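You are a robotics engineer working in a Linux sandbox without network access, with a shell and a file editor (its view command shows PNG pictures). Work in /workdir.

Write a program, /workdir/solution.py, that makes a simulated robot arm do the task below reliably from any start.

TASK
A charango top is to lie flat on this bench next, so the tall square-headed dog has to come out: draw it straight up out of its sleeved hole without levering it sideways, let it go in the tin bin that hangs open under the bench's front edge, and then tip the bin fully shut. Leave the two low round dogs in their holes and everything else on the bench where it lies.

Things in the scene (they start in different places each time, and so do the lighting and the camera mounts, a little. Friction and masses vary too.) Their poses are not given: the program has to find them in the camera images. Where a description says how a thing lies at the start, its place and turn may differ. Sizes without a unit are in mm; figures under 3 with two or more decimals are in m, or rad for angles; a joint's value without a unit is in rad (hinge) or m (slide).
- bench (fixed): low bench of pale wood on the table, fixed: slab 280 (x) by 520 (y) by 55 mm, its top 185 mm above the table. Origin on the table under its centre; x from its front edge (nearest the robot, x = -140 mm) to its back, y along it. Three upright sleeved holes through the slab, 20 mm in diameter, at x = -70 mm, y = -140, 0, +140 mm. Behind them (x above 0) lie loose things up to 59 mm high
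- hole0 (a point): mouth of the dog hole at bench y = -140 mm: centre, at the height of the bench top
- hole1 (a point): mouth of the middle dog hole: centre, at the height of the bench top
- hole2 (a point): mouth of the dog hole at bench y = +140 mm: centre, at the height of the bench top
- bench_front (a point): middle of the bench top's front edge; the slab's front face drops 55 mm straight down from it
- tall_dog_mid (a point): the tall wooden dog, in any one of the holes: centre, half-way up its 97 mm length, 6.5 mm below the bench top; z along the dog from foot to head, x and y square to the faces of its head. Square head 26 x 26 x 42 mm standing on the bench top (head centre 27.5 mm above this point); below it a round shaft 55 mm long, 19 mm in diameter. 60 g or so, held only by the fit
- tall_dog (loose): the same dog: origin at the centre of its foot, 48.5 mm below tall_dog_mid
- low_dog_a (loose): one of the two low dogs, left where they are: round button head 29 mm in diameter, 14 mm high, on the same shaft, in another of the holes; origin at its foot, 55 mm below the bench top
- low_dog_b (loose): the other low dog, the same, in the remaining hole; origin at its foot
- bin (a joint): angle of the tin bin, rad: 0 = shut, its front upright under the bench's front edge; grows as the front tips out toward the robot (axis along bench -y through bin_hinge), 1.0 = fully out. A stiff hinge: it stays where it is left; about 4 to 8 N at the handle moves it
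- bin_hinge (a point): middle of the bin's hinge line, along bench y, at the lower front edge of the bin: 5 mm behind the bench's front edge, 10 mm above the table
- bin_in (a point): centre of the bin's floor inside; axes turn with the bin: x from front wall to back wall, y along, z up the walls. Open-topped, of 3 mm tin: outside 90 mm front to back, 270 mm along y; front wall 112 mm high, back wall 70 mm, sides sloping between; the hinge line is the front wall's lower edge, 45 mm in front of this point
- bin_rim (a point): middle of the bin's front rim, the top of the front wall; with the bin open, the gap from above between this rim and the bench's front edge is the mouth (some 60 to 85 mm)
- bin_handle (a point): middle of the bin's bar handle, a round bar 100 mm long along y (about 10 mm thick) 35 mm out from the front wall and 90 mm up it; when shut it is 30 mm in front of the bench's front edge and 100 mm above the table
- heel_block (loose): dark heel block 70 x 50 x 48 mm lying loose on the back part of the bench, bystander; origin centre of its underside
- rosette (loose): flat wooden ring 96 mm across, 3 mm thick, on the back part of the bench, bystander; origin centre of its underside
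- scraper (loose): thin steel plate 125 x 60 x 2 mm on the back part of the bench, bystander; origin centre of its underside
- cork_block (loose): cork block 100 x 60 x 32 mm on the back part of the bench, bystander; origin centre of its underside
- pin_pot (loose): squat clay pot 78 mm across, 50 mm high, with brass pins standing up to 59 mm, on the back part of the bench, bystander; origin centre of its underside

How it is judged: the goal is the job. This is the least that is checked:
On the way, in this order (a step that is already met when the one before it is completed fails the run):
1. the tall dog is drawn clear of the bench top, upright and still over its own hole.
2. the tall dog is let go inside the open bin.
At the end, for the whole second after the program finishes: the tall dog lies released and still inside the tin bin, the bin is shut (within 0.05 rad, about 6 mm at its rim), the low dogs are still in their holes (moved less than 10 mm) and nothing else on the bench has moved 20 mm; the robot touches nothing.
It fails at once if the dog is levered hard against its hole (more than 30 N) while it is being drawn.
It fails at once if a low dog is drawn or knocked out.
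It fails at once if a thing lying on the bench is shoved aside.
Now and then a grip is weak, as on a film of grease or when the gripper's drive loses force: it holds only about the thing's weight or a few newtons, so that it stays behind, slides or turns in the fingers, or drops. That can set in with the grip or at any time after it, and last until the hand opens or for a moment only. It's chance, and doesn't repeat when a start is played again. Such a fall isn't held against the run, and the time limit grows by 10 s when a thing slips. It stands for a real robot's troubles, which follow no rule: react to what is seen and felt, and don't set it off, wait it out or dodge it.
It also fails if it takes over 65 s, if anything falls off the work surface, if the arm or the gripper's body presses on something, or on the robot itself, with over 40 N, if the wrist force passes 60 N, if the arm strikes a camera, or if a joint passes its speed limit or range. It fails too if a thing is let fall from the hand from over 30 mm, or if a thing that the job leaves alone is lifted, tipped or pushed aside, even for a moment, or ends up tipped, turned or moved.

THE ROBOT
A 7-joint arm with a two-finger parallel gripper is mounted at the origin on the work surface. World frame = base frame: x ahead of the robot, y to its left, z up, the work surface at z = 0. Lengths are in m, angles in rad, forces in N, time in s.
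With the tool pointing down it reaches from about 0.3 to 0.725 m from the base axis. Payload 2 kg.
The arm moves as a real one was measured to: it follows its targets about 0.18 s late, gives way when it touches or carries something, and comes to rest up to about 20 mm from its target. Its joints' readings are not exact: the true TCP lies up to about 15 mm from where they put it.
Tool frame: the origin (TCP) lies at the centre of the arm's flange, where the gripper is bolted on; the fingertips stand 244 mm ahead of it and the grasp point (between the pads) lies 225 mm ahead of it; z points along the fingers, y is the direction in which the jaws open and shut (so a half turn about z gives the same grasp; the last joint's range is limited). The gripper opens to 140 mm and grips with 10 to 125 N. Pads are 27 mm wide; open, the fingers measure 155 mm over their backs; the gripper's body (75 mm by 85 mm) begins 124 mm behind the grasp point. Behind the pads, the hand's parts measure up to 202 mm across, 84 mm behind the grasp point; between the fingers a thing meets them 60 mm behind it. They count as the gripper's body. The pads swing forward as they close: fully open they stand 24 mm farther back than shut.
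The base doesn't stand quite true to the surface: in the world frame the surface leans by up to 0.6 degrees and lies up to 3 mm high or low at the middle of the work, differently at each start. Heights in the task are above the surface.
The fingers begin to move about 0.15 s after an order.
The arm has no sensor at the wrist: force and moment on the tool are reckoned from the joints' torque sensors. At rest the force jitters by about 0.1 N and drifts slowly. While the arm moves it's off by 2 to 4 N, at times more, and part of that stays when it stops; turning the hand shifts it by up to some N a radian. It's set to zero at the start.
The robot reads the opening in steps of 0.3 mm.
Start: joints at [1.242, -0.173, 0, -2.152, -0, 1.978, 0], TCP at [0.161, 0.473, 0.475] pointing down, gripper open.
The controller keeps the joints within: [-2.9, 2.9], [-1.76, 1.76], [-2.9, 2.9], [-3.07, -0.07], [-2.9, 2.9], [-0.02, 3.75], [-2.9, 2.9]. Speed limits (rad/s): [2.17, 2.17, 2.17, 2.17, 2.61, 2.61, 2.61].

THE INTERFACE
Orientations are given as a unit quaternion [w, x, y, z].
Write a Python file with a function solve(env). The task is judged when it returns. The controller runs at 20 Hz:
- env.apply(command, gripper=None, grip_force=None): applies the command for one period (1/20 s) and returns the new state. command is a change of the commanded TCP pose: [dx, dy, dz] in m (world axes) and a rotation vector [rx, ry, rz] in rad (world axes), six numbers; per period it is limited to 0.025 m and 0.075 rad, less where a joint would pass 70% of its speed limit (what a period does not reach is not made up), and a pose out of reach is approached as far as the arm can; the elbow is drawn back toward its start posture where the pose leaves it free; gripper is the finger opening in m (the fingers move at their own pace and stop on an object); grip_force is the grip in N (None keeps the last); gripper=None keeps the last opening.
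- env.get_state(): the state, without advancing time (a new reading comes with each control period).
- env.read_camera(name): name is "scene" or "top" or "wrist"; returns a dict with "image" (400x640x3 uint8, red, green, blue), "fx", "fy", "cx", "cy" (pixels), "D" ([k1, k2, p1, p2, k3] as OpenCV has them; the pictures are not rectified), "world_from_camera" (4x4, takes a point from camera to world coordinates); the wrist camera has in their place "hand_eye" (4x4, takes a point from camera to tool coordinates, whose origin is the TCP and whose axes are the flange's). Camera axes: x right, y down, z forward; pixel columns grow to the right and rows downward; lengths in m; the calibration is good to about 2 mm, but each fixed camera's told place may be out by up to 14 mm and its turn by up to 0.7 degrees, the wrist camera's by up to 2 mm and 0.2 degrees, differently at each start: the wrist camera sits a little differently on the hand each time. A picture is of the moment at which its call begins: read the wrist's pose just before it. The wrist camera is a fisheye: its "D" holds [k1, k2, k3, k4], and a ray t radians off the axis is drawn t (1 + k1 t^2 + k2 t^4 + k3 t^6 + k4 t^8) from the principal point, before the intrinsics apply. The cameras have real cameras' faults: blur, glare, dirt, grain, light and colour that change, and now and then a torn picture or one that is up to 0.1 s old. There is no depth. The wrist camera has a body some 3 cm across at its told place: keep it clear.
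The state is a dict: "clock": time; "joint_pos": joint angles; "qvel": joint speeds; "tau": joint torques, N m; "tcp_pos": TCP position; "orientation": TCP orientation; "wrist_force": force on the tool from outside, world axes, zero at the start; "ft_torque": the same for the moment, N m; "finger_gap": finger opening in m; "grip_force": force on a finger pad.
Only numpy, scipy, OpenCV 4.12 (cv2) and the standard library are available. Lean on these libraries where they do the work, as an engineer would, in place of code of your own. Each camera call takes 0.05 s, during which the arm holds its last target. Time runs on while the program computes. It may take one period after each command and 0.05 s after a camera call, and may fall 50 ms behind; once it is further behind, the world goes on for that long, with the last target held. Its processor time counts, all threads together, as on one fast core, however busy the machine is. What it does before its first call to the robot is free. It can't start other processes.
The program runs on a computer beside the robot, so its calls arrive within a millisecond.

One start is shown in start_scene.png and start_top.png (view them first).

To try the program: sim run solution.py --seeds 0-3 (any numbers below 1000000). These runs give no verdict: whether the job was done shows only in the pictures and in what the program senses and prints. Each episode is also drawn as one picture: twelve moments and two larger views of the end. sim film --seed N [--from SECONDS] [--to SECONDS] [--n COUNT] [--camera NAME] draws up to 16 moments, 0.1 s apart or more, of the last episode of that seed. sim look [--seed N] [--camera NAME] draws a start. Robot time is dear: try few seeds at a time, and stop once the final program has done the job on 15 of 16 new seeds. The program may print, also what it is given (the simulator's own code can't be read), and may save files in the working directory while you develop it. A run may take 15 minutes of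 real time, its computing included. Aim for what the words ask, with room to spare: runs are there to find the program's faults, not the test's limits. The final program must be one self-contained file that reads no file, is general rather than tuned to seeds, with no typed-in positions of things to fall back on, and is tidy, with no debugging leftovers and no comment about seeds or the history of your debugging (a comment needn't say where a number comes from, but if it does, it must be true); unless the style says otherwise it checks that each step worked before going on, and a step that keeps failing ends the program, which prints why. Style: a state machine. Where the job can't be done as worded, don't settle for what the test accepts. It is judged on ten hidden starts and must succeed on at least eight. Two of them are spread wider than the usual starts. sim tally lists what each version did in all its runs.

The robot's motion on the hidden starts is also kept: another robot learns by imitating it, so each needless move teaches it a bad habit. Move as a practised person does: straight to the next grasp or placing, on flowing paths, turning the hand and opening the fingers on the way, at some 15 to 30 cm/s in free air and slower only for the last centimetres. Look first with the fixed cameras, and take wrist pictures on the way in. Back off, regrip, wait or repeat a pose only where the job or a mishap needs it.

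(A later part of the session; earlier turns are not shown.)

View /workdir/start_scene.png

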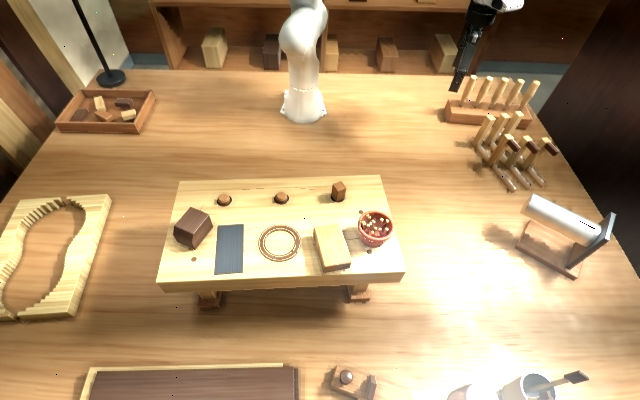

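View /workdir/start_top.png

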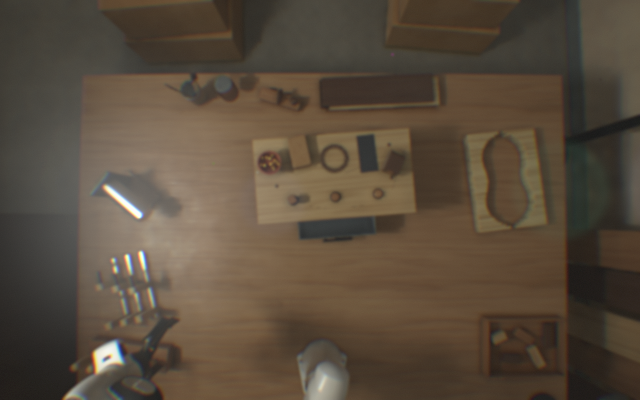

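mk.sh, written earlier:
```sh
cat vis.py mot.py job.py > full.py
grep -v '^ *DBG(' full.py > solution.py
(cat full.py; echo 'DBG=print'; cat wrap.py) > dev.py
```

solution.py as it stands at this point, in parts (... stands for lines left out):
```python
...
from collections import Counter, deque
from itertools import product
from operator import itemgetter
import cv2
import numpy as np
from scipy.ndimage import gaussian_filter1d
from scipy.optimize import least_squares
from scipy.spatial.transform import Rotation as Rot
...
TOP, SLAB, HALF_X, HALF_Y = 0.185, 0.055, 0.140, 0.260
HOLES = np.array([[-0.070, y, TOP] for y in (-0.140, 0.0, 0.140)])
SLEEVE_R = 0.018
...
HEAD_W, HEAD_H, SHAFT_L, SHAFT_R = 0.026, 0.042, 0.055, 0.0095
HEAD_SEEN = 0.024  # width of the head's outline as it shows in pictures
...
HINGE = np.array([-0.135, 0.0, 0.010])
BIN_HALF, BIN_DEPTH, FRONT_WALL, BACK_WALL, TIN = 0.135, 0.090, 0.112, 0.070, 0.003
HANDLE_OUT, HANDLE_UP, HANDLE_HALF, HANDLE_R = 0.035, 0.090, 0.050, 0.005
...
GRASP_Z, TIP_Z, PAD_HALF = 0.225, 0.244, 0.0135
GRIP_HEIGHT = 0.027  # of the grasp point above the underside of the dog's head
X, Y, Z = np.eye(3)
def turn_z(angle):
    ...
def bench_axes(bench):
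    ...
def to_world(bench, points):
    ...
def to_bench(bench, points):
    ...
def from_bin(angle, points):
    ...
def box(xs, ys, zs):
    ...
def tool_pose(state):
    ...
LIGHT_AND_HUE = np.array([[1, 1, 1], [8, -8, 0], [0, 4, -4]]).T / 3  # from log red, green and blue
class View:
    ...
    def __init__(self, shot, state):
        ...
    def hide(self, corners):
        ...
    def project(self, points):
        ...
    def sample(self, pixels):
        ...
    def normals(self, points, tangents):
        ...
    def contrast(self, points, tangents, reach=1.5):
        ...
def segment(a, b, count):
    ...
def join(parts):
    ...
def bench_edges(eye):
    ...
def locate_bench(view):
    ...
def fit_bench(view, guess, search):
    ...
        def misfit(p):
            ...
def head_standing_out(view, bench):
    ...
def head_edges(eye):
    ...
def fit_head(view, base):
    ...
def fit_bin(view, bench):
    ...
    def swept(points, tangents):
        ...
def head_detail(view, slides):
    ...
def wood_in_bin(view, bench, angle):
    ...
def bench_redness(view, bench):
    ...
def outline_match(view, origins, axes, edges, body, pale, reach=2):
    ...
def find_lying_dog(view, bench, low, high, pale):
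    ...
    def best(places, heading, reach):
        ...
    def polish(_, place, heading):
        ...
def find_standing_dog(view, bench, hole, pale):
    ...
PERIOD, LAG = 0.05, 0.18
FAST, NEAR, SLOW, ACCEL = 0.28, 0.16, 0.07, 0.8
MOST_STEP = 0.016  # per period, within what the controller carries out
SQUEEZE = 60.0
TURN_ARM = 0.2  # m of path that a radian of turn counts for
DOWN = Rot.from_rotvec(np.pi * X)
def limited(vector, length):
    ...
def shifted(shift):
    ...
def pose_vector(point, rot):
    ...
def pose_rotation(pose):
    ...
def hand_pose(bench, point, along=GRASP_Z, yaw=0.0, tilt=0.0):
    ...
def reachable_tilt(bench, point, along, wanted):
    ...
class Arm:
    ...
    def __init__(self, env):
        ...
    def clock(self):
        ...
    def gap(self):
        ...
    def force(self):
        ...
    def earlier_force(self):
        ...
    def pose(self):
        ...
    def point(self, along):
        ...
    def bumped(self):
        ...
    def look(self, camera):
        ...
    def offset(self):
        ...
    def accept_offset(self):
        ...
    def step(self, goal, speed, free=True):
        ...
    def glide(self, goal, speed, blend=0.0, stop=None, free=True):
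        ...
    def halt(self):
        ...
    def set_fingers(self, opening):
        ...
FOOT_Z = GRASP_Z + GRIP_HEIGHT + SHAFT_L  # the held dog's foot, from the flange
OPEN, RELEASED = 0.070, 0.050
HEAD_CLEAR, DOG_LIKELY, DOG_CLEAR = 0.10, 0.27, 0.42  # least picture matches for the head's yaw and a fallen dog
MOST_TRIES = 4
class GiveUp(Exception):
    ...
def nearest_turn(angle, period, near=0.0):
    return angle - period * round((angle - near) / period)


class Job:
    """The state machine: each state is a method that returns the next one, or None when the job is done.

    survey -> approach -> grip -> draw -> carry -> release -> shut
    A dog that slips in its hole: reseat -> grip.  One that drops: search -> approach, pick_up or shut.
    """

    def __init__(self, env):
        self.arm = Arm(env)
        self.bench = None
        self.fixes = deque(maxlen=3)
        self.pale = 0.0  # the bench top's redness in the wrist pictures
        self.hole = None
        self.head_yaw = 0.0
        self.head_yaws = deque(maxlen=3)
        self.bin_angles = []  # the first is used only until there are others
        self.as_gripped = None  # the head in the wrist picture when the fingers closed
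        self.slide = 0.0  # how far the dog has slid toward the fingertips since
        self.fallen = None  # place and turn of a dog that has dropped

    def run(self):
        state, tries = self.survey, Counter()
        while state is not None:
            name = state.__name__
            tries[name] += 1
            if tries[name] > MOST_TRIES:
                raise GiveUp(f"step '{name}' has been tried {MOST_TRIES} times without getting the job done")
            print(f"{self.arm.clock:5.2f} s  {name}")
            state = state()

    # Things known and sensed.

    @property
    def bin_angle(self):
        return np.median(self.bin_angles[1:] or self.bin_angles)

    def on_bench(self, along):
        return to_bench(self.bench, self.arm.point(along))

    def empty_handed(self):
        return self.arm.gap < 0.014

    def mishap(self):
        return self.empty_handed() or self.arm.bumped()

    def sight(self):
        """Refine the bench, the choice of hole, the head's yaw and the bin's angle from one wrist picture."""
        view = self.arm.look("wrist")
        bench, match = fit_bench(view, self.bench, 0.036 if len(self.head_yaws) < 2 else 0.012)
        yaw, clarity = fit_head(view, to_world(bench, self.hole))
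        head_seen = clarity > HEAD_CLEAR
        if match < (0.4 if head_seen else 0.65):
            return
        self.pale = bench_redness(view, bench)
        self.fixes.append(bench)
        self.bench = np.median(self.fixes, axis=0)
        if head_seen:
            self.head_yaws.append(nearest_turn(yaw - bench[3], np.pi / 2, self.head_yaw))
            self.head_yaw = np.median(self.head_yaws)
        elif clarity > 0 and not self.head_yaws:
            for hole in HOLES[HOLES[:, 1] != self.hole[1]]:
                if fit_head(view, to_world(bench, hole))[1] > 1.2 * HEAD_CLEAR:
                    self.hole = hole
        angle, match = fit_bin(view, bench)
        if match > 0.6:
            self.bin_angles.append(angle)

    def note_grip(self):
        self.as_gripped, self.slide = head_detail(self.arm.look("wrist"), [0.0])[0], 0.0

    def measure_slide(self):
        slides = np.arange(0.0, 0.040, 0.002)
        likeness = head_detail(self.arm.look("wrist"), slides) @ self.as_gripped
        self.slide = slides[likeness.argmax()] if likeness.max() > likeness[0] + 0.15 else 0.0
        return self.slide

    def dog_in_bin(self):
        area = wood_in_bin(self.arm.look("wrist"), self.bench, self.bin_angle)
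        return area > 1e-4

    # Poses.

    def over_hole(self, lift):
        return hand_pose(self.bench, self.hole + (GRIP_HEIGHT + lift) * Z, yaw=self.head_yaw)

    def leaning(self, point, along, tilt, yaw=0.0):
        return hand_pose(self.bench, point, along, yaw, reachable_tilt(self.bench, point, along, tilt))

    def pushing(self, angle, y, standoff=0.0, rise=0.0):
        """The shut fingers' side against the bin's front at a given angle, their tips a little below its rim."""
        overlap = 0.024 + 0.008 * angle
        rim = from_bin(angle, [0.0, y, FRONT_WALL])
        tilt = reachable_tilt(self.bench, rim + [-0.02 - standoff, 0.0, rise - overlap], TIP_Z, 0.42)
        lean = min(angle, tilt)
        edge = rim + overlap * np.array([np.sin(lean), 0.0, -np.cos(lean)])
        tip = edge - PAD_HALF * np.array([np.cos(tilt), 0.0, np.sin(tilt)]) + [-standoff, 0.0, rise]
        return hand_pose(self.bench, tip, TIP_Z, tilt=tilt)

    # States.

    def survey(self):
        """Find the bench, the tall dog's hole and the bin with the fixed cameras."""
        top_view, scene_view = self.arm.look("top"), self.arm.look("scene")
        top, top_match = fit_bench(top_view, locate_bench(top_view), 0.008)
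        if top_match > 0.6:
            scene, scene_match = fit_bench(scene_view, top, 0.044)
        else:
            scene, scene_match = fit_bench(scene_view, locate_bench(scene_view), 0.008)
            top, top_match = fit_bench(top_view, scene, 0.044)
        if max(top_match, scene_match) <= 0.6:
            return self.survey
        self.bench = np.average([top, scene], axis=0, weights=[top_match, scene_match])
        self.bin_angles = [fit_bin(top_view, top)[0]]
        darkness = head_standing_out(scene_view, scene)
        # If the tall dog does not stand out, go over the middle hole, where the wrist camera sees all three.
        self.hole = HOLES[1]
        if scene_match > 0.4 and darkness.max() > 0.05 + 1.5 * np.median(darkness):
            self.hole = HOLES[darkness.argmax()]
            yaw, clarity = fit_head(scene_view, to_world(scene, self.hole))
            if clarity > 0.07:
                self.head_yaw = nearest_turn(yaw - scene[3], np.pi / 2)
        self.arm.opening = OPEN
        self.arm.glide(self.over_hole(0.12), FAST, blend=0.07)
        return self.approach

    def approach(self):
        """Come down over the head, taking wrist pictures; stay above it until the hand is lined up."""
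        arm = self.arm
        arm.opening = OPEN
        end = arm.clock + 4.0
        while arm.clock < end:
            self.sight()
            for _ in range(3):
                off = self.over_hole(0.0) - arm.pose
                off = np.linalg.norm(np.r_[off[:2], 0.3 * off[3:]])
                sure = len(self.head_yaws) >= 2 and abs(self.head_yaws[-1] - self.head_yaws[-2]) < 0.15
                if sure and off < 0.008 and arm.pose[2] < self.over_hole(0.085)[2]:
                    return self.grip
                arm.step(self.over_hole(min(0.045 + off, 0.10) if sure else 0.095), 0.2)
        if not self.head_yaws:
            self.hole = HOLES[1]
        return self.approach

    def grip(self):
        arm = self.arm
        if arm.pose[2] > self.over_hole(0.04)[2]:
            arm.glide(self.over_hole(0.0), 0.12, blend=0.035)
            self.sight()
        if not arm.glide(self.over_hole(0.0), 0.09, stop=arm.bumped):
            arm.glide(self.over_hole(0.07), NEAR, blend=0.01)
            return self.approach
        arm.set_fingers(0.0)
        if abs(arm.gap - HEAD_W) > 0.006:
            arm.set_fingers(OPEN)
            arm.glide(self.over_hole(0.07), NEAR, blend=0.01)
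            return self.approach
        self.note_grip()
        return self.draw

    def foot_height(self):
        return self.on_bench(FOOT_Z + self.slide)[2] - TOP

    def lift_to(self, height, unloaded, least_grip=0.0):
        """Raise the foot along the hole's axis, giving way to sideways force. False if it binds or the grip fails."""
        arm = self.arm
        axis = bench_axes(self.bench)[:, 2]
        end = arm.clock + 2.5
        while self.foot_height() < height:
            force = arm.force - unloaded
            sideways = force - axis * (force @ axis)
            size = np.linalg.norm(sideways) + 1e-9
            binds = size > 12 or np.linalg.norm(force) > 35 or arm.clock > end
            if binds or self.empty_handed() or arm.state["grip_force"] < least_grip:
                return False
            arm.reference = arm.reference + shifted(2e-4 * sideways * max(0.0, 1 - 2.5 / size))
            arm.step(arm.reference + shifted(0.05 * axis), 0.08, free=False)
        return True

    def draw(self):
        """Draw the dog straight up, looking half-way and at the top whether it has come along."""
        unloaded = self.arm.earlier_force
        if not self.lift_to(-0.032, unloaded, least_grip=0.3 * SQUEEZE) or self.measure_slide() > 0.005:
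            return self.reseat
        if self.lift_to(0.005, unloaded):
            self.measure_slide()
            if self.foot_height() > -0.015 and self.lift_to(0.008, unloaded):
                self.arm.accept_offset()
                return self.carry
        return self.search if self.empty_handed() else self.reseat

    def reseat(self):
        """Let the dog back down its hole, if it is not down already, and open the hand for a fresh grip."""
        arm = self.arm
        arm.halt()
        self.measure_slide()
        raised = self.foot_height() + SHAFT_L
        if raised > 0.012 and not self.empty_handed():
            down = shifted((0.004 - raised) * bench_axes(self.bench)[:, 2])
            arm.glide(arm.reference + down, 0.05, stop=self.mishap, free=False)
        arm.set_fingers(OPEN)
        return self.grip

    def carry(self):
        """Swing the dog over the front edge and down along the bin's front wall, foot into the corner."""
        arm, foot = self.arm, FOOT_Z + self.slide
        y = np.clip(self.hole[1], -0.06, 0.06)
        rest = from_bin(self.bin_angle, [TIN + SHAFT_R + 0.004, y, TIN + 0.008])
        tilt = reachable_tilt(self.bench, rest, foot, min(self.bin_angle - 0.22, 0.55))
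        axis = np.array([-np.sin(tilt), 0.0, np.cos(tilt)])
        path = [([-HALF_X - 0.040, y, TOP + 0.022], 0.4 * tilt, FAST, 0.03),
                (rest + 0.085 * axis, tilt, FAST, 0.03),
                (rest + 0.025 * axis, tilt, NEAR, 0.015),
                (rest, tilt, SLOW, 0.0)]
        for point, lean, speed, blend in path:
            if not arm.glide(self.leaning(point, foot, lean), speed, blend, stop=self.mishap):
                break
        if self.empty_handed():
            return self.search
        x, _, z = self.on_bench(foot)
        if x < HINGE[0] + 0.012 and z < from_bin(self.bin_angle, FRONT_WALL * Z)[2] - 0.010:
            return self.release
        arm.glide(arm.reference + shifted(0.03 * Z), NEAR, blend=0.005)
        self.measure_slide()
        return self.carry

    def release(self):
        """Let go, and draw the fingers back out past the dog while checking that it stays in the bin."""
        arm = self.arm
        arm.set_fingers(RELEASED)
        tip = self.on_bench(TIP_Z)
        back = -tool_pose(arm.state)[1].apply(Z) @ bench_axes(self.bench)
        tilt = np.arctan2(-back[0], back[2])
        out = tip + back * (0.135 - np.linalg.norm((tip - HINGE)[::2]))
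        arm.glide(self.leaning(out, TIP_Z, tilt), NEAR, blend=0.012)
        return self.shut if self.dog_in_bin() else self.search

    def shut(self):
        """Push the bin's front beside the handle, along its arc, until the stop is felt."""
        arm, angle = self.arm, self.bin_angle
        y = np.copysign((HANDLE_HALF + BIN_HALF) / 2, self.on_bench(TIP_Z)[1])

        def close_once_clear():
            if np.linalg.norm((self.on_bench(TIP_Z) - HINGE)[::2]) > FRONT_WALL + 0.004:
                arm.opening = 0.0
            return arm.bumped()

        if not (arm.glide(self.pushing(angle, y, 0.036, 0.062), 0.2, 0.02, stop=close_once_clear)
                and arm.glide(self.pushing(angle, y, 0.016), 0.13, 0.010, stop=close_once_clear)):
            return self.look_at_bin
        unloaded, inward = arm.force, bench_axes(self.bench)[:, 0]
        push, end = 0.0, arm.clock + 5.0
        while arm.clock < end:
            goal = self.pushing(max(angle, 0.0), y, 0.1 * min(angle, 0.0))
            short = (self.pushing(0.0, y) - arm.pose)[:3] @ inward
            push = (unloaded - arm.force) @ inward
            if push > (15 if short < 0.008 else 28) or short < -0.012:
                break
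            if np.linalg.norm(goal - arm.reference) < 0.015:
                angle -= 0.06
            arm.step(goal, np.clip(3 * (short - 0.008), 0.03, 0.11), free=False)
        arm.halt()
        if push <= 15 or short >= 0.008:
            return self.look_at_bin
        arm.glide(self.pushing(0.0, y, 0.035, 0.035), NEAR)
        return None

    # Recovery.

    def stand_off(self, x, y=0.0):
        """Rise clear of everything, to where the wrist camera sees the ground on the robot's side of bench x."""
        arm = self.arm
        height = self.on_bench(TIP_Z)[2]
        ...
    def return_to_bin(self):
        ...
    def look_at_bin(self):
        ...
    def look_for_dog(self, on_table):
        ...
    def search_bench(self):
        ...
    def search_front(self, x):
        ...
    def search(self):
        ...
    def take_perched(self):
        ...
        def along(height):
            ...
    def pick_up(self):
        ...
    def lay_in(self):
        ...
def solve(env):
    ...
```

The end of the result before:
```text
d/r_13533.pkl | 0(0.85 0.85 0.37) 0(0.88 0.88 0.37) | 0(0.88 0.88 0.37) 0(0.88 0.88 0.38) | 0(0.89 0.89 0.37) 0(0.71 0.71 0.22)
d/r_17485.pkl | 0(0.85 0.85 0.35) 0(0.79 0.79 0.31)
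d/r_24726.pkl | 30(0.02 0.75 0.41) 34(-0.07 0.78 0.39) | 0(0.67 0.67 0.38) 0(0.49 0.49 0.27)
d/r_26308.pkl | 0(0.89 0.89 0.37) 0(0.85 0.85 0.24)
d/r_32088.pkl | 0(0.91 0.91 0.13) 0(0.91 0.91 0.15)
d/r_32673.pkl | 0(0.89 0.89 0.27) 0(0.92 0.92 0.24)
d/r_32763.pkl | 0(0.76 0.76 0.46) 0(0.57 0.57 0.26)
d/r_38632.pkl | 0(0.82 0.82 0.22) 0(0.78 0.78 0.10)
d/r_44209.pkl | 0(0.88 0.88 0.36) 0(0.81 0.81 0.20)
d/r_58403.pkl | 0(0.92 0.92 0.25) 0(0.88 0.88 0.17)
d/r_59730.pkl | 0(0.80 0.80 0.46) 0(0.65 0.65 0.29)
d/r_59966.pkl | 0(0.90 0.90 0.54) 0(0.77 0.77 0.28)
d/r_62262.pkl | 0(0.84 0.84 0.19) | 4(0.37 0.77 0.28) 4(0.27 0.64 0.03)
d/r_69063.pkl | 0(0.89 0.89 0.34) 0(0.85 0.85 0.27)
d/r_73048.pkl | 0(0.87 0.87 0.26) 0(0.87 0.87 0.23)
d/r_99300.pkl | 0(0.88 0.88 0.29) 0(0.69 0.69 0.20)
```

```bash
cd /workdir; cat > a10.py <<'E'
from solution import *
import pickle,glob
for f in sorted(glob.glob('d/r_*')):
    d=pickle.load(open(f,'rb')); F=np.array([l[0]['wrist_force'] for l in d['log']]); g=np.array([l[0]['finger_gap'] for l in d['log']]); T=[l[0]['clock'] for l in d['log']]
    b=np.array([0]*9+[np.linalg.norm(F[i]-F[i-9:i-3].mean(0)) for i in range(9,len(F))])
    foot=np.array([to_bench(l[3],l[0]['tcp_pos']+tool_pose(l[0])[1].apply(FOOT_Z*Z)) for l in d['log']])
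    c=(g>.02)&(g<.03)&(foot[:,0]<-.08); o=g>.045
    hole=(g>.02)&(g<.03)&(foot[:,0]>-.09)&(foot[:,2]<.185)&(foot[:,2]>.132); i0=np.argmax(hole)
    lat=np.linalg.norm((F[hole]-F[max(i0-14,0):i0-9].mean(0))[:,:2],axis=1).max() if hole.any() else 0
    j=np.argmax((foot[:,2]>.197)&(g<.03)&(g>.02)); e=(g>.02)&(g<.03)&(foot[:,0]<-.125)&(foot[:,0]>-.152)&(foot[:,2]>.15)
    print(f,'carry %.1f open %.1f lat %.1f'%(b[c].max(initial=0),b[o].max(),lat),'off at +12mm %.1f'%(np.linalg.norm((foot[j]-d['hole'])[:2])*1e3),'edge clr %.0f'%((foot[e,2].min(initial=1)-TOP)*1e3),'q4 %.2f'%min(l[0]['joint_pos'][3] for l in d['log']),'trim',np.abs([l[2] for l in d['log']]).max().round(3))
E
python3 a10.py
python3 - <<'E'
s=open('job.py').read()
a=s.index("        path = [([-HALF_X - 0.040"); b=s.index("    def release")
s=s[:a]+'''        path = [([-HALF_X - 0.040, y, TOP + 0.022], 0.4 * tilt, FAST, 0.03),
                (rest + 0.085 * axis, tilt, FAST, 0.03),
                (rest + 0.025 * axis, tilt, NEAR, 0.015)]
        rim_height = from_bin(self.bin_angle, FRONT_WALL * Z)[2]
        unhindered = all(arm.glide(self.leaning(point, foot, lean), speed, blend, stop=self.mishap)
                         for point, lean, speed, blend in path)
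        DBG('  unhindered', unhindered, self.on_bench(foot))
        if not self.empty_handed() and (unhindered or self.on_bench(foot)[2] < rim_height):
            arm.glide(self.leaning(rest, foot, tilt), SLOW, stop=self.mishap)
        DBG('foot', self.on_bench(foot), rest)
        if self.empty_handed():
            return self.search
        if self.on_bench(foot)[2] < rim_height - 0.010:
            return self.release
        arm.glide(arm.reference + shifted(0.03 * Z), NEAR, blend=0.005)
        self.measure_slide()
        return self.carry

'''+s[b:]
s=s.replace("back * (0.135 - np.linalg.norm((tip - HINGE)[::2]))","back * max(0.135 - np.linalg.norm((tip - HINGE)[::2]), 0.04)")
a=s.index("        unloaded, inward = arm.force"); b=s.index("    # Recovery.")
s=s[:a]+'''        unloaded, inward = arm.force, bench_axes(self.bench)[:, 0]
        shut_pose, end = self.pushing(0.0, y), arm.clock + 5.0
        short = deque(maxlen=4)  # of the shut position, over the last periods
        while arm.clock < end:
            short.append((shut_pose - arm.pose)[:3] @ inward)
            push = (unloaded - arm.force) @ inward
            if push > 16 and short[-1] < 0.012 and short[0] - short[-1] < 0.001:
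                DBG('push', push, 'short', short[-1] * 1000)
                arm.halt()
                arm.glide(self.pushing(0.0, y, 0.035, 0.035), NEAR)
                return None
            if push > 28 or short[-1] < -0.020:
                break
            # Past the shut angle the goal goes on straight into the stop.
            goal = self.pushing(max(angle, 0.0), y, 0.1 * min(angle, 0.0))
            if np.linalg.norm(goal - arm.reference) < 0.015:
                angle -= 0.06
            arm.step(goal, np.clip(3 * (short[-1] - 0.008), 0.03, 0.11), free=False)
        DBG('push failed', push, short)
        arm.halt()
        return self.look_at_bin

'''+s[b:]
open('job.py','w').write(s)
E
sh mk.sh; cat solution.py | sed -n '/^# -* motion/,$p'
```

```text
d/r_13533.pkl carry 3.4 open 3.6 lat 2.9 off at +12mm 3.3 edge clr 32 q4 -2.92 trim 0.012
d/r_17485.pkl carry 3.2 open 4.6 lat 3.7 off at +12mm 8.8 edge clr 815 q4 -2.94 trim 0.041
d/r_24726.pkl carry 3.9 open 5.3 lat 2.4 off at +12mm 4.7 edge clr 33 q4 -2.87 trim 0.013
d/r_26308.pkl carry 4.0 open 3.0 lat 1.9 off at +12mm 1.3 edge clr 33 q4 -2.86 trim 0.014
d/r_32088.pkl carry 4.0 open 6.1 lat 2.3 off at +12mm 7.1 edge clr 815 q4 -2.85 trim 0.027
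d/r_32673.pkl carry 5.8 open 7.4 lat 1.5 off at +12mm 3.6 edge clr 815 q4 -2.93 trim 0.041
d/r_32763.pkl carry 4.7 open 3.1 lat 1.9 off at +12mm 2.4 edge clr 32 q4 -2.81 trim 0.013
d/r_38632.pkl carry 3.9 open 4.1 lat 3.2 off at +12mm 6.6 edge clr 33 q4 -2.98 trim 0.011
d/r_44209.pkl carry 3.7 open 4.2 lat 1.8 off at +12mm 5.2 edge clr 27 q4 -2.69 trim 0.012
d/r_58403.pkl carry 3.6 open 3.6 lat 2.3 off at +12mm 4.1 edge clr 32 q4 -2.97 trim 0.013
d/r_59730.pkl carry 4.5 open 3.3 lat 2.8 off at +12mm 4.7 edge clr 31 q4 -2.94 trim 0.013
d/r_59966.pkl carry 4.2 open 3.2 lat 2.4 off at +12mm 8.8 edge clr 33 q4 -2.98 trim 0.013
d/r_62262.pkl carry 4.4 open 3.5 lat 2.8 off at +12mm 10.2 edge clr 39 q4 -2.98 trim 0.01
d/r_69063.pkl carry 4.0 open 3.4 lat 2.3 off at +12mm 5.8 edge clr 35 q4 -2.99 trim 0.012
d/r_73048.pkl carry 4.6 open 4.1 lat 3.8 off at +12mm 6.8 edge clr 31 q4 -2.94 trim 0.024
d/r_99300.pkl carry 4.4 open 3.7 lat 3.1 off at +12mm 6.8 edge clr 31 q4 -2.95 trim 0.011
# ---------------------------------------------------------------- motion

PERIOD, LAG = 0.05, 0.18
FAST, NEAR, SLOW, ACCEL = 0.28, 0.16, 0.07, 0.8
MOST_STEP = 0.016  # per period, within what the controller carries out
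SQUEEZE = 60.0
TURN_ARM = 0.2  # m of path that a radian of turn counts for
DOWN = Rot.from_rotvec(np.pi * X)


def limited(vector, length):
    return vector * min(1.0, length / (np.linalg.norm(vector) + 1e-9))


def shifted(shift):
    return np.r_[shift, 0.0, 0.0, 0.0]


def pose_vector(point, rot):
    """A hand pose as six lengths: the grasp point, then the turn away from pointing straight down."""
    return np.r_[point, TURN_ARM * (rot * DOWN.inv()).as_rotvec()]


def pose_rotation(pose):
    return Rot.from_rotvec(pose[3:] / TURN_ARM) * DOWN


def hand_pose(bench, point, along=GRASP_Z, yaw=0.0, tilt=0.0):
    """The pose with the tool axis, `along` from the flange, on a bench point; tilt leans it toward the robot."""
    rot = Rot.from_matrix(bench_axes(bench)) * Rot.from_euler("zy", [yaw, -tilt]) * DOWN
    return pose_vector(to_world(bench, point) + rot.apply((GRASP_Z - along) * Z), rot)


def reachable_tilt(bench, point, along, wanted):
    """The largest tilt up to `wanted` that does not fold the elbow to its limit."""
    shoulder_height, wrist_back, wrist_aside, least_span = 0.333, 0.107, 0.088, 0.228
    x, y, z = to_world(bench, point)
    tilts = np.linspace(wanted, 0.0, 30)
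    back = along + wrist_back
    span = np.hypot(np.hypot(x, y) - back * np.sin(tilts) - wrist_aside * np.cos(tilts),
                    z + back * np.cos(tilts) - wrist_aside * np.sin(tilts) - shoulder_height)
    return tilts[np.minimum(span, least_span).argmax()]


class Arm:
    """Steers a smooth reference toward goals and corrects the arm's offset from it."""

    def __init__(self, env):
        self.env = env
        self.state = env.get_state()
        self.reference = self.sent = self.pose
        self.velocity, self.trim, self.correction = np.zeros((3, 6))
        self.past = deque([(self.clock, self.reference)], 12)
        self.forces = deque([self.state["wrist_force"]] * 10, 10)
        self.opening = None

    @property
    def clock(self):
        return self.state["clock"]

    @property
    def gap(self):
        return self.state["finger_gap"]

    @property
    def force(self):
        return np.mean(list(self.forces)[-3:], axis=0)

    @property
    def earlier_force(self):
        return np.mean(list(self.forces)[:6], axis=0)

    @property
    def pose(self):
        return pose_vector(self.point(GRASP_Z), tool_pose(self.state)[1])

    def point(self, along):
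        tcp, rot = tool_pose(self.state)
        return tcp + rot.apply(along * Z)

    def bumped(self):
        """A sudden change of force, which the reading's slow errors do not make."""
        return np.linalg.norm(self.forces[-1] - self.earlier_force) > 7.0

    def look(self, camera):
        state = self.env.get_state()
        return View(self.env.read_camera(camera), state)

    def offset(self):
        """Where the hand should be by now, given its lag, less where it is."""
        times, poses = (np.array(column) for column in zip(*self.past))
        window = self.clock - LAG + np.linspace(-0.12, 0.12, 5)
        return np.array([np.interp(window, times, column).mean() for column in poses.T]) - self.pose

    def accept_offset(self):
        """After a move in contact, go on from where the hand is rather than make up the difference."""
        error = self.offset()
        self.reference = self.reference - error
        self.past = deque([(time, pose - error) for time, pose in self.past], 12)
        self.trim = self.correction = self.correction + error

    def step(self, goal, speed, free=True):
        """One period toward `goal`. The correction is adapted only in free air."""
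        bend = min(-self.state["joint_pos"][3] - 0.47, np.pi / 2)
        speed = min(speed, max(FAST * np.sin(bend) ** 2, 0.1))  # a nearly straight elbow has to turn fast
        to_go = goal - self.reference
        distance = np.linalg.norm(to_go) + 1e-9
        wanted = to_go / distance * min(speed, np.sqrt(1.1 * ACCEL * distance), 9 * distance)
        self.velocity = self.velocity + limited(wanted - self.velocity, ACCEL * PERIOD)
        self.reference = self.reference + PERIOD * self.velocity
        if free:
            error = self.offset()
            self.trim = np.clip(self.trim + 2.0 * PERIOD * error, -0.06, 0.06)
            self.correction = self.correction + 0.6 * (self.trim + 0.8 * error - self.correction)
        target = self.sent + limited(self.reference + self.correction - self.sent, MOST_STEP)
        old, new = pose_rotation(self.sent), pose_rotation(target)
        shift = target[:3] - self.sent[:3] - new.apply(GRASP_Z * Z) + old.apply(GRASP_Z * Z)
        self.state = self.env.apply(np.r_[shift, (new * old.inv()).as_rotvec()], self.opening, SQUEEZE)
        self.sent = target
        self.past.append((self.clock, self.reference))
        self.forces.append(self.state["wrist_force"])

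    def glide(self, goal, speed, blend=0.0, stop=None, free=True):
        """Head for `goal`, to within `blend` of it or else until the hand is there. False if `stop` cut that short."""
        settling = 0
        while settling < 8:
            self.step(goal, speed, free)
            if stop is not None and stop():
                self.halt()
                return False
            left = np.linalg.norm(goal - self.reference)
            if left < blend or np.linalg.norm(goal - self.pose) < 0.006:
                break
            settling += left < 0.002
        return True

    def halt(self):
        """Drop the part of the path that the arm has not yet followed."""
        self.reference = self.pose
        self.velocity = np.zeros(6)
        self.past = deque([(self.clock, self.reference)], 12)
        self.forces.extend([self.forces[-1]] * 10)

    def set_fingers(self, opening):
        """Open or shut the fingers where the hand is, and wait until they are open or gripping."""
        self.opening = opening
        goal, end = self.reference, self.clock + 0.8
        while self.clock < end:
            self.step(goal, SLOW, free=False)
            if self.gap > opening - 0.010 if opening else self.state["grip_force"] > 0.7 * SQUEEZE:
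                break


# ---------------------------------------------------------------- the job

FOOT_Z = GRASP_Z + GRIP_HEIGHT + SHAFT_L  # the held dog's foot, from the flange
OPEN, RELEASED = 0.070, 0.050
HEAD_CLEAR, DOG_LIKELY, DOG_CLEAR = 0.10, 0.27, 0.42  # least picture matches for the head's yaw and a fallen dog
MOST_TRIES = 4


class GiveUp(Exception):
    """The job cannot go on; the message says why."""


def nearest_turn(angle, period, near=0.0):
    return angle - period * round((angle - near) / period)


class Job:
    """The state machine: each state is a method that returns the next one, or None when the job is done.

    survey -> approach -> grip -> draw -> carry -> release -> shut
    A dog that slips in its hole: reseat -> grip.  One that drops: search -> approach, pick_up or shut.
    """

    def __init__(self, env):
        self.arm = Arm(env)
        self.bench = None
        self.fixes = deque(maxlen=3)
        self.pale = 0.0  # the bench top's redness in the wrist pictures
        self.hole = None
        self.head_yaw = 0.0
        self.head_yaws = deque(maxlen=3)
        self.bin_angles = []  # the first is used only until there are others
        self.as_gripped = None  # the head in the wrist picture when the fingers closed
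        self.slide = 0.0  # how far the dog has slid toward the fingertips since
        self.fallen = None  # place and turn of a dog that has dropped

    def run(self):
        state, tries = self.survey, Counter()
        while state is not None:
            name = state.__name__
            tries[name] += 1
            if tries[name] > MOST_TRIES:
                raise GiveUp(f"step '{name}' has been tried {MOST_TRIES} times without getting the job done")
            print(f"{self.arm.clock:5.2f} s  {name}")
            state = state()

    # Things known and sensed.

    @property
    def bin_angle(self):
        return np.median(self.bin_angles[1:] or self.bin_angles)

    def on_bench(self, along):
        return to_bench(self.bench, self.arm.point(along))

    def empty_handed(self):
        return self.arm.gap < 0.014

    def mishap(self):
        return self.empty_handed() or self.arm.bumped()

    def sight(self):
        """Refine the bench, the choice of hole, the head's yaw and the bin's angle from one wrist picture."""
        view = self.arm.look("wrist")
        bench, match = fit_bench(view, self.bench, 0.036 if len(self.head_yaws) < 2 else 0.012)
        yaw, clarity = fit_head(view, to_world(bench, self.hole))
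        head_seen = clarity > HEAD_CLEAR
        if match < (0.4 if head_seen else 0.65):
            return
        self.pale = bench_redness(view, bench)
        self.fixes.append(bench)
        self.bench = np.median(self.fixes, axis=0)
        if head_seen:
            self.head_yaws.append(nearest_turn(yaw - bench[3], np.pi / 2, self.head_yaw))
            self.head_yaw = np.median(self.head_yaws)
        elif clarity > 0 and not self.head_yaws:
            for hole in HOLES[HOLES[:, 1] != self.hole[1]]:
                if fit_head(view, to_world(bench, hole))[1] > 1.2 * HEAD_CLEAR:
                    self.hole = hole
        angle, match = fit_bin(view, bench)
        if match > 0.6:
            self.bin_angles.append(angle)

    def note_grip(self):
        self.as_gripped, self.slide = head_detail(self.arm.look("wrist"), [0.0])[0], 0.0

    def measure_slide(self):
        slides = np.arange(0.0, 0.040, 0.002)
        likeness = head_detail(self.arm.look("wrist"), slides) @ self.as_gripped
        self.slide = slides[likeness.argmax()] if likeness.max() > likeness[0] + 0.15 else 0.0
        return self.slide

    def dog_in_bin(self):
        area = wood_in_bin(self.arm.look("wrist"), self.bench, self.bin_angle)
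        return area > 1e-4

    # Poses.

    def over_hole(self, lift):
        return hand_pose(self.bench, self.hole + (GRIP_HEIGHT + lift) * Z, yaw=self.head_yaw)

    def leaning(self, point, along, tilt, yaw=0.0):
        return hand_pose(self.bench, point, along, yaw, reachable_tilt(self.bench, point, along, tilt))

    def pushing(self, angle, y, standoff=0.0, rise=0.0):
        """The shut fingers' side against the bin's front at a given angle, their tips a little below its rim."""
        overlap = 0.024 + 0.008 * angle
        rim = from_bin(angle, [0.0, y, FRONT_WALL])
        tilt = reachable_tilt(self.bench, rim + [-0.02 - standoff, 0.0, rise - overlap], TIP_Z, 0.42)
        lean = min(angle, tilt)
        edge = rim + overlap * np.array([np.sin(lean), 0.0, -np.cos(lean)])
        tip = edge - PAD_HALF * np.array([np.cos(tilt), 0.0, np.sin(tilt)]) + [-standoff, 0.0, rise]
        return hand_pose(self.bench, tip, TIP_Z, tilt=tilt)

    # States.

    def survey(self):
        """Find the bench, the tall dog's hole and the bin with the fixed cameras."""
        top_view, scene_view = self.arm.look("top"), self.arm.look("scene")
        top, top_match = fit_bench(top_view, locate_bench(top_view), 0.008)
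        if top_match > 0.6:
            scene, scene_match = fit_bench(scene_view, top, 0.044)
        else:
            scene, scene_match = fit_bench(scene_view, locate_bench(scene_view), 0.008)
            top, top_match = fit_bench(top_view, scene, 0.044)
        if max(top_match, scene_match) <= 0.6:
            return self.survey
        self.bench = np.average([top, scene], axis=0, weights=[top_match, scene_match])
        self.bin_angles = [fit_bin(top_view, top)[0]]
        darkness = head_standing_out(scene_view, scene)
        # If the tall dog does not stand out, go over the middle hole, where the wrist camera sees all three.
        self.hole = HOLES[1]
        if scene_match > 0.4 and darkness.max() > 0.05 + 1.5 * np.median(darkness):
            self.hole = HOLES[darkness.argmax()]
            yaw, clarity = fit_head(scene_view, to_world(scene, self.hole))
            if clarity > 0.07:
                self.head_yaw = nearest_turn(yaw - scene[3], np.pi / 2)
        self.arm.opening = OPEN
        self.arm.glide(self.over_hole(0.12), FAST, blend=0.07)
        return self.approach

    def approach(self):
        """Come down over the head, taking wrist pictures; stay above it until the hand is lined up."""
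        arm = self.arm
        arm.opening = OPEN
        end = arm.clock + 4.0
        while arm.clock < end:
            self.sight()
            for _ in range(3):
                off = self.over_hole(0.0) - arm.pose
                off = np.linalg.norm(np.r_[off[:2], 0.3 * off[3:]])
                sure = len(self.head_yaws) >= 2 and abs(self.head_yaws[-1] - self.head_yaws[-2]) < 0.15
                if sure and off < 0.008 and arm.pose[2] < self.over_hole(0.085)[2]:
                    return self.grip
                arm.step(self.over_hole(min(0.045 + off, 0.10) if sure else 0.095), 0.2)
        if not self.head_yaws:
            self.hole = HOLES[1]
        return self.approach

    def grip(self):
        arm = self.arm
        if arm.pose[2] > self.over_hole(0.04)[2]:
            arm.glide(self.over_hole(0.0), 0.12, blend=0.035)
            self.sight()
        if not arm.glide(self.over_hole(0.0), 0.09, stop=arm.bumped):
            arm.glide(self.over_hole(0.07), NEAR, blend=0.01)
            return self.approach
        arm.set_fingers(0.0)
        if abs(arm.gap - HEAD_W) > 0.006:
            arm.set_fingers(OPEN)
            arm.glide(self.over_hole(0.07), NEAR, blend=0.01)
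            return self.approach
        self.note_grip()
        return self.draw

    def foot_height(self):
        return self.on_bench(FOOT_Z + self.slide)[2] - TOP

    def lift_to(self, height, unloaded, least_grip=0.0):
        """Raise the foot along the hole's axis, giving way to sideways force. False if it binds or the grip fails."""
        arm = self.arm
        axis = bench_axes(self.bench)[:, 2]
        end = arm.clock + 2.5
        while self.foot_height() < height:
            force = arm.force - unloaded
            sideways = force - axis * (force @ axis)
            size = np.linalg.norm(sideways) + 1e-9
            binds = size > 12 or np.linalg.norm(force) > 35 or arm.clock > end
            if binds or self.empty_handed() or arm.state["grip_force"] < least_grip:
                return False
            arm.reference = arm.reference + shifted(2e-4 * sideways * max(0.0, 1 - 2.5 / size))
            arm.step(arm.reference + shifted(0.05 * axis), 0.08, free=False)
        return True

    def draw(self):
        """Draw the dog straight up, looking half-way and at the top whether it has come along."""
        unloaded = self.arm.earlier_force
        if not self.lift_to(-0.032, unloaded, least_grip=0.3 * SQUEEZE) or self.measure_slide() > 0.005:
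            return self.reseat
        if self.lift_to(0.005, unloaded):
            self.measure_slide()
            if self.foot_height() > -0.015 and self.lift_to(0.008, unloaded):
                self.arm.accept_offset()
                return self.carry
        return self.search if self.empty_handed() else self.reseat

    def reseat(self):
        """Let the dog back down its hole, if it is not down already, and open the hand for a fresh grip."""
        arm = self.arm
        arm.halt()
        self.measure_slide()
        raised = self.foot_height() + SHAFT_L
        if raised > 0.012 and not self.empty_handed():
            down = shifted((0.004 - raised) * bench_axes(self.bench)[:, 2])
            arm.glide(arm.reference + down, 0.05, stop=self.mishap, free=False)
        arm.set_fingers(OPEN)
        return self.grip

    def carry(self):
        """Swing the dog over the front edge and down along the bin's front wall, foot into the corner."""
        arm, foot = self.arm, FOOT_Z + self.slide
        y = np.clip(self.hole[1], -0.06, 0.06)
        rest = from_bin(self.bin_angle, [TIN + SHAFT_R + 0.004, y, TIN + 0.008])
        tilt = reachable_tilt(self.bench, rest, foot, min(self.bin_angle - 0.22, 0.55))
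        axis = np.array([-np.sin(tilt), 0.0, np.cos(tilt)])
        path = [([-HALF_X - 0.040, y, TOP + 0.022], 0.4 * tilt, FAST, 0.03),
                (rest + 0.085 * axis, tilt, FAST, 0.03),
                (rest + 0.025 * axis, tilt, NEAR, 0.015)]
        rim_height = from_bin(self.bin_angle, FRONT_WALL * Z)[2]
        unhindered = all(arm.glide(self.leaning(point, foot, lean), speed, blend, stop=self.mishap)
                         for point, lean, speed, blend in path)
        if not self.empty_handed() and (unhindered or self.on_bench(foot)[2] < rim_height):
            arm.glide(self.leaning(rest, foot, tilt), SLOW, stop=self.mishap)
        if self.empty_handed():
            return self.search
        if self.on_bench(foot)[2] < rim_height - 0.010:
            return self.release
        arm.glide(arm.reference + shifted(0.03 * Z), NEAR, blend=0.005)
        self.measure_slide()
        return self.carry

    def release(self):
        """Let go, and draw the fingers back out past the dog while checking that it stays in the bin."""
        arm = self.arm
        arm.set_fingers(RELEASED)
        tip = self.on_bench(TIP_Z)
        back = -tool_pose(arm.state)[1].apply(Z) @ bench_axes(self.bench)
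        tilt = np.arctan2(-back[0], back[2])
        out = tip + back * max(0.135 - np.linalg.norm((tip - HINGE)[::2]), 0.04)
        arm.glide(self.leaning(out, TIP_Z, tilt), NEAR, blend=0.012)
        return self.shut if self.dog_in_bin() else self.search

    def shut(self):
        """Push the bin's front beside the handle, along its arc, until the stop is felt."""
        arm, angle = self.arm, self.bin_angle
        y = np.copysign((HANDLE_HALF + BIN_HALF) / 2, self.on_bench(TIP_Z)[1])

        def close_once_clear():
            if np.linalg.norm((self.on_bench(TIP_Z) - HINGE)[::2]) > FRONT_WALL + 0.004:
                arm.opening = 0.0
            return arm.bumped()

        if not (arm.glide(self.pushing(angle, y, 0.036, 0.062), 0.2, 0.02, stop=close_once_clear)
                and arm.glide(self.pushing(angle, y, 0.016), 0.13, 0.010, stop=close_once_clear)):
            return self.look_at_bin
        unloaded, inward = arm.force, bench_axes(self.bench)[:, 0]
        shut_pose, end = self.pushing(0.0, y), arm.clock + 5.0
        short = deque(maxlen=4)  # of the shut position, over the last periods
        while arm.clock < end:
            short.append((shut_pose - arm.pose)[:3] @ inward)
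            push = (unloaded - arm.force) @ inward
            if push > 16 and short[-1] < 0.012 and short[0] - short[-1] < 0.001:
                arm.halt()
                arm.glide(self.pushing(0.0, y, 0.035, 0.035), NEAR)
                return None
            if push > 28 or short[-1] < -0.020:
                break
            # Past the shut angle the goal goes on straight into the stop.
            goal = self.pushing(max(angle, 0.0), y, 0.1 * min(angle, 0.0))
            if np.linalg.norm(goal - arm.reference) < 0.015:
                angle -= 0.06
            arm.step(goal, np.clip(3 * (short[-1] - 0.008), 0.03, 0.11), free=False)
        arm.halt()
        return self.look_at_bin

    # Recovery.

    def stand_off(self, x, y=0.0):
        """Rise clear of everything, to where the wrist camera sees the ground on the robot's side of bench x."""
        arm = self.arm
        height = self.on_bench(TIP_Z)[2]
        if height < TOP + 0.03:
            arm.glide(arm.pose + shifted((TOP + 0.06 - height) * Z - 0.015 * X), NEAR, blend=0.03)
        arm.glide(hand_pose(self.bench, [x, y, TOP + 0.14], TIP_Z), FAST)

    def return_to_bin(self):
        self.arm.glide(self.pushing(self.bin_angle, 0.01, 0.036, 0.11), FAST, blend=0.03)
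        return self.shut

    def look_at_bin(self):
        """The push went wrong: see how the bin stands now."""
        self.stand_off(-0.17)
        self.bin_angles = [fit_bin(self.arm.look("wrist"), self.bench)[0]]
        return self.return_to_bin

    def look_for_dog(self, on_table):
        """A wrist picture with everything that could pass for the fallen dog masked out."""
        view = self.arm.look("wrist")
        if on_table:
            others = [box((-HALF_X - 0.015, HALF_X), (-HALF_Y, HALF_Y), (0.0, TOP)),
                      from_bin(self.bin_angle, box((0.0, BIN_DEPTH), (-BIN_HALF, BIN_HALF), (0.0, FRONT_WALL))),
                      from_bin(self.bin_angle, box((-0.045, 0.0), (-0.06, 0.06), (0.08, 0.10)))]
        else:
            others = [hole + box((-0.015, 0.015), (-0.015, 0.015), (0.0, 0.014))
                      for hole in HOLES if hole[1] != self.hole[1]]
            others.append(box((0.02, HALF_X), (-HALF_Y, HALF_Y), (TOP,)))
        for corners in others:
            view.hide(to_world(self.bench, corners))
        return view

    def search_bench(self):
        self.stand_off(-0.03, 0.7 * self.hole[1])
        view = self.look_for_dog(on_table=False)
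        standing = find_standing_dog(view, self.bench, self.hole, self.pale)
        lying = find_lying_dog(view, self.bench, (-HALF_X + 0.008, -HALF_Y, TOP), (0.0, HALF_Y, TOP), self.pale)
        if standing[0] > max(DOG_LIKELY, 0.7 * lying[0]):
            self.fallen = standing[1:]
            self.head_yaws.clear()
            return self.approach if standing[1][2] < TOP - SHAFT_L / 2 else self.take_perched
        self.fallen = lying[1:]
        return self.pick_up if lying[0] > DOG_CLEAR else None

    def search_front(self, x):
        self.stand_off(x)
        if self.dog_in_bin():
            return self.return_to_bin
        match, *self.fallen = find_lying_dog(self.look_for_dog(on_table=True), self.bench,
                                             (x - 0.18, -0.33, 0.0), (x + 0.02, 0.33, 0.0), self.pale)
        return self.pick_up if match > DOG_CLEAR else None

    def search(self):
        """The dog has left the fingers: look for it on the bench, in the bin and on the table, nearest first."""
        self.arm.halt()
        self.arm.opening = OPEN
        if self.on_bench(TIP_Z)[0] > -HALF_X + 0.03:
            found = self.search_bench() or self.search_front(-0.17)
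        else:
            found = self.search_front(-0.17) or self.search_bench()
        return found or self.search_front(-0.29) or self.search

    def take_perched(self):
        """Take the dog along its own axis where it leans in the mouth of its hole, and lift it upright."""
        arm = self.arm
        foot, axes = self.fallen
        rot = Rot.from_matrix(bench_axes(self.bench) @ axes) * DOWN

        def along(height):
            return pose_vector(to_world(self.bench, foot + (SHAFT_L + GRIP_HEIGHT + height) * axes[:, 2]), rot)

        arm.glide(along(0.05), NEAR)
        if not arm.glide(along(0.0), SLOW, stop=arm.bumped):
            return self.search
        arm.set_fingers(0.0)
        self.note_grip()
        self.head_yaw = np.arctan2(axes[1, 0], axes[0, 0])
        arm.glide(along(0.015), SLOW, blend=0.003, free=False)
        arm.glide(self.over_hole(SHAFT_L + 0.02), SLOW, stop=self.empty_handed)
        return self.search if self.empty_handed() else self.carry

    def pick_up(self):
        """Take a lying dog across its head, after a closer look."""
        arm = self.arm
        place, heading = self.fallen
        yaw = nearest_turn(heading, np.pi)
        arm.glide(hand_pose(self.bench, np.r_[place[:2], TOP + 0.10], TIP_Z, yaw), FAST, blend=0.03)
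        if not arm.glide(hand_pose(self.bench, place + 0.09 * Z, TIP_Z, yaw), NEAR, stop=arm.bumped):
            return self.search
        around = np.array([0.018, 0.018, 0.0])
        match, place, heading = find_lying_dog(self.look_for_dog(on_table=place[2] < TOP), self.bench,
                                               place - around, place + around, self.pale)
        if match < DOG_LIKELY:
            return self.search
        yaw = nearest_turn(heading, np.pi, yaw)
        arm.opening = RELEASED
        arm.glide(hand_pose(self.bench, place + 0.04 * Z, TIP_Z, yaw), NEAR, blend=0.01)
        arm.glide(hand_pose(self.bench, place + 0.005 * Z, TIP_Z, yaw), SLOW, stop=arm.bumped)
        arm.set_fingers(0.0)
        if abs(arm.gap - HEAD_W) > 0.006:
            arm.set_fingers(RELEASED)
            return self.search
        arm.glide(hand_pose(self.bench, np.r_[place[:2], TOP + 0.05], TIP_Z, yaw), NEAR, 0.02, stop=self.empty_handed)
        self.fallen = place, yaw
        return self.search if self.empty_handed() else self.lay_in

    def lay_in(self):
        """Turn the picked-up dog to lie along the bin and lower it onto the inside of the front wall."""
        arm = self.arm
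        yaw = np.copysign(np.pi / 2, self.fallen[1])
        rest = from_bin(self.bin_angle, [TIN + 0.028, 0.0, 0.070])
        tilt = self.bin_angle - 0.33
        axis = np.array([-np.sin(tilt), 0.0, np.cos(tilt)])
        path = [([-HALF_X - 0.075, 0.0, TOP + 0.05], 0.6 * tilt, FAST, 0.03),
                (rest + 0.04 * axis, tilt, NEAR, 0.015),
                (rest, tilt, 0.05, 0.0)]
        for point, lean, speed, blend in path:
            if not arm.glide(self.leaning(point, TIP_Z, lean, yaw), speed, blend, stop=self.mishap):
                break
        if self.empty_handed():
            return self.search
        if self.on_bench(TIP_Z)[2] > rest[2] + 0.02:
            return self.lay_in
        arm.set_fingers(HEAD_W + 0.012)
        arm.glide(self.leaning(rest + 0.10 * axis, TIP_Z, tilt, yaw), NEAR, blend=0.02)
        arm.glide(self.pushing(self.bin_angle, 0.0, 0.0, 0.11), FAST)
        return self.shut if self.dog_in_bin() else self.search


def solve(env):
    try:
        Job(env).run()
    except GiveUp as reason:
        print("Stopped:", reason)
```

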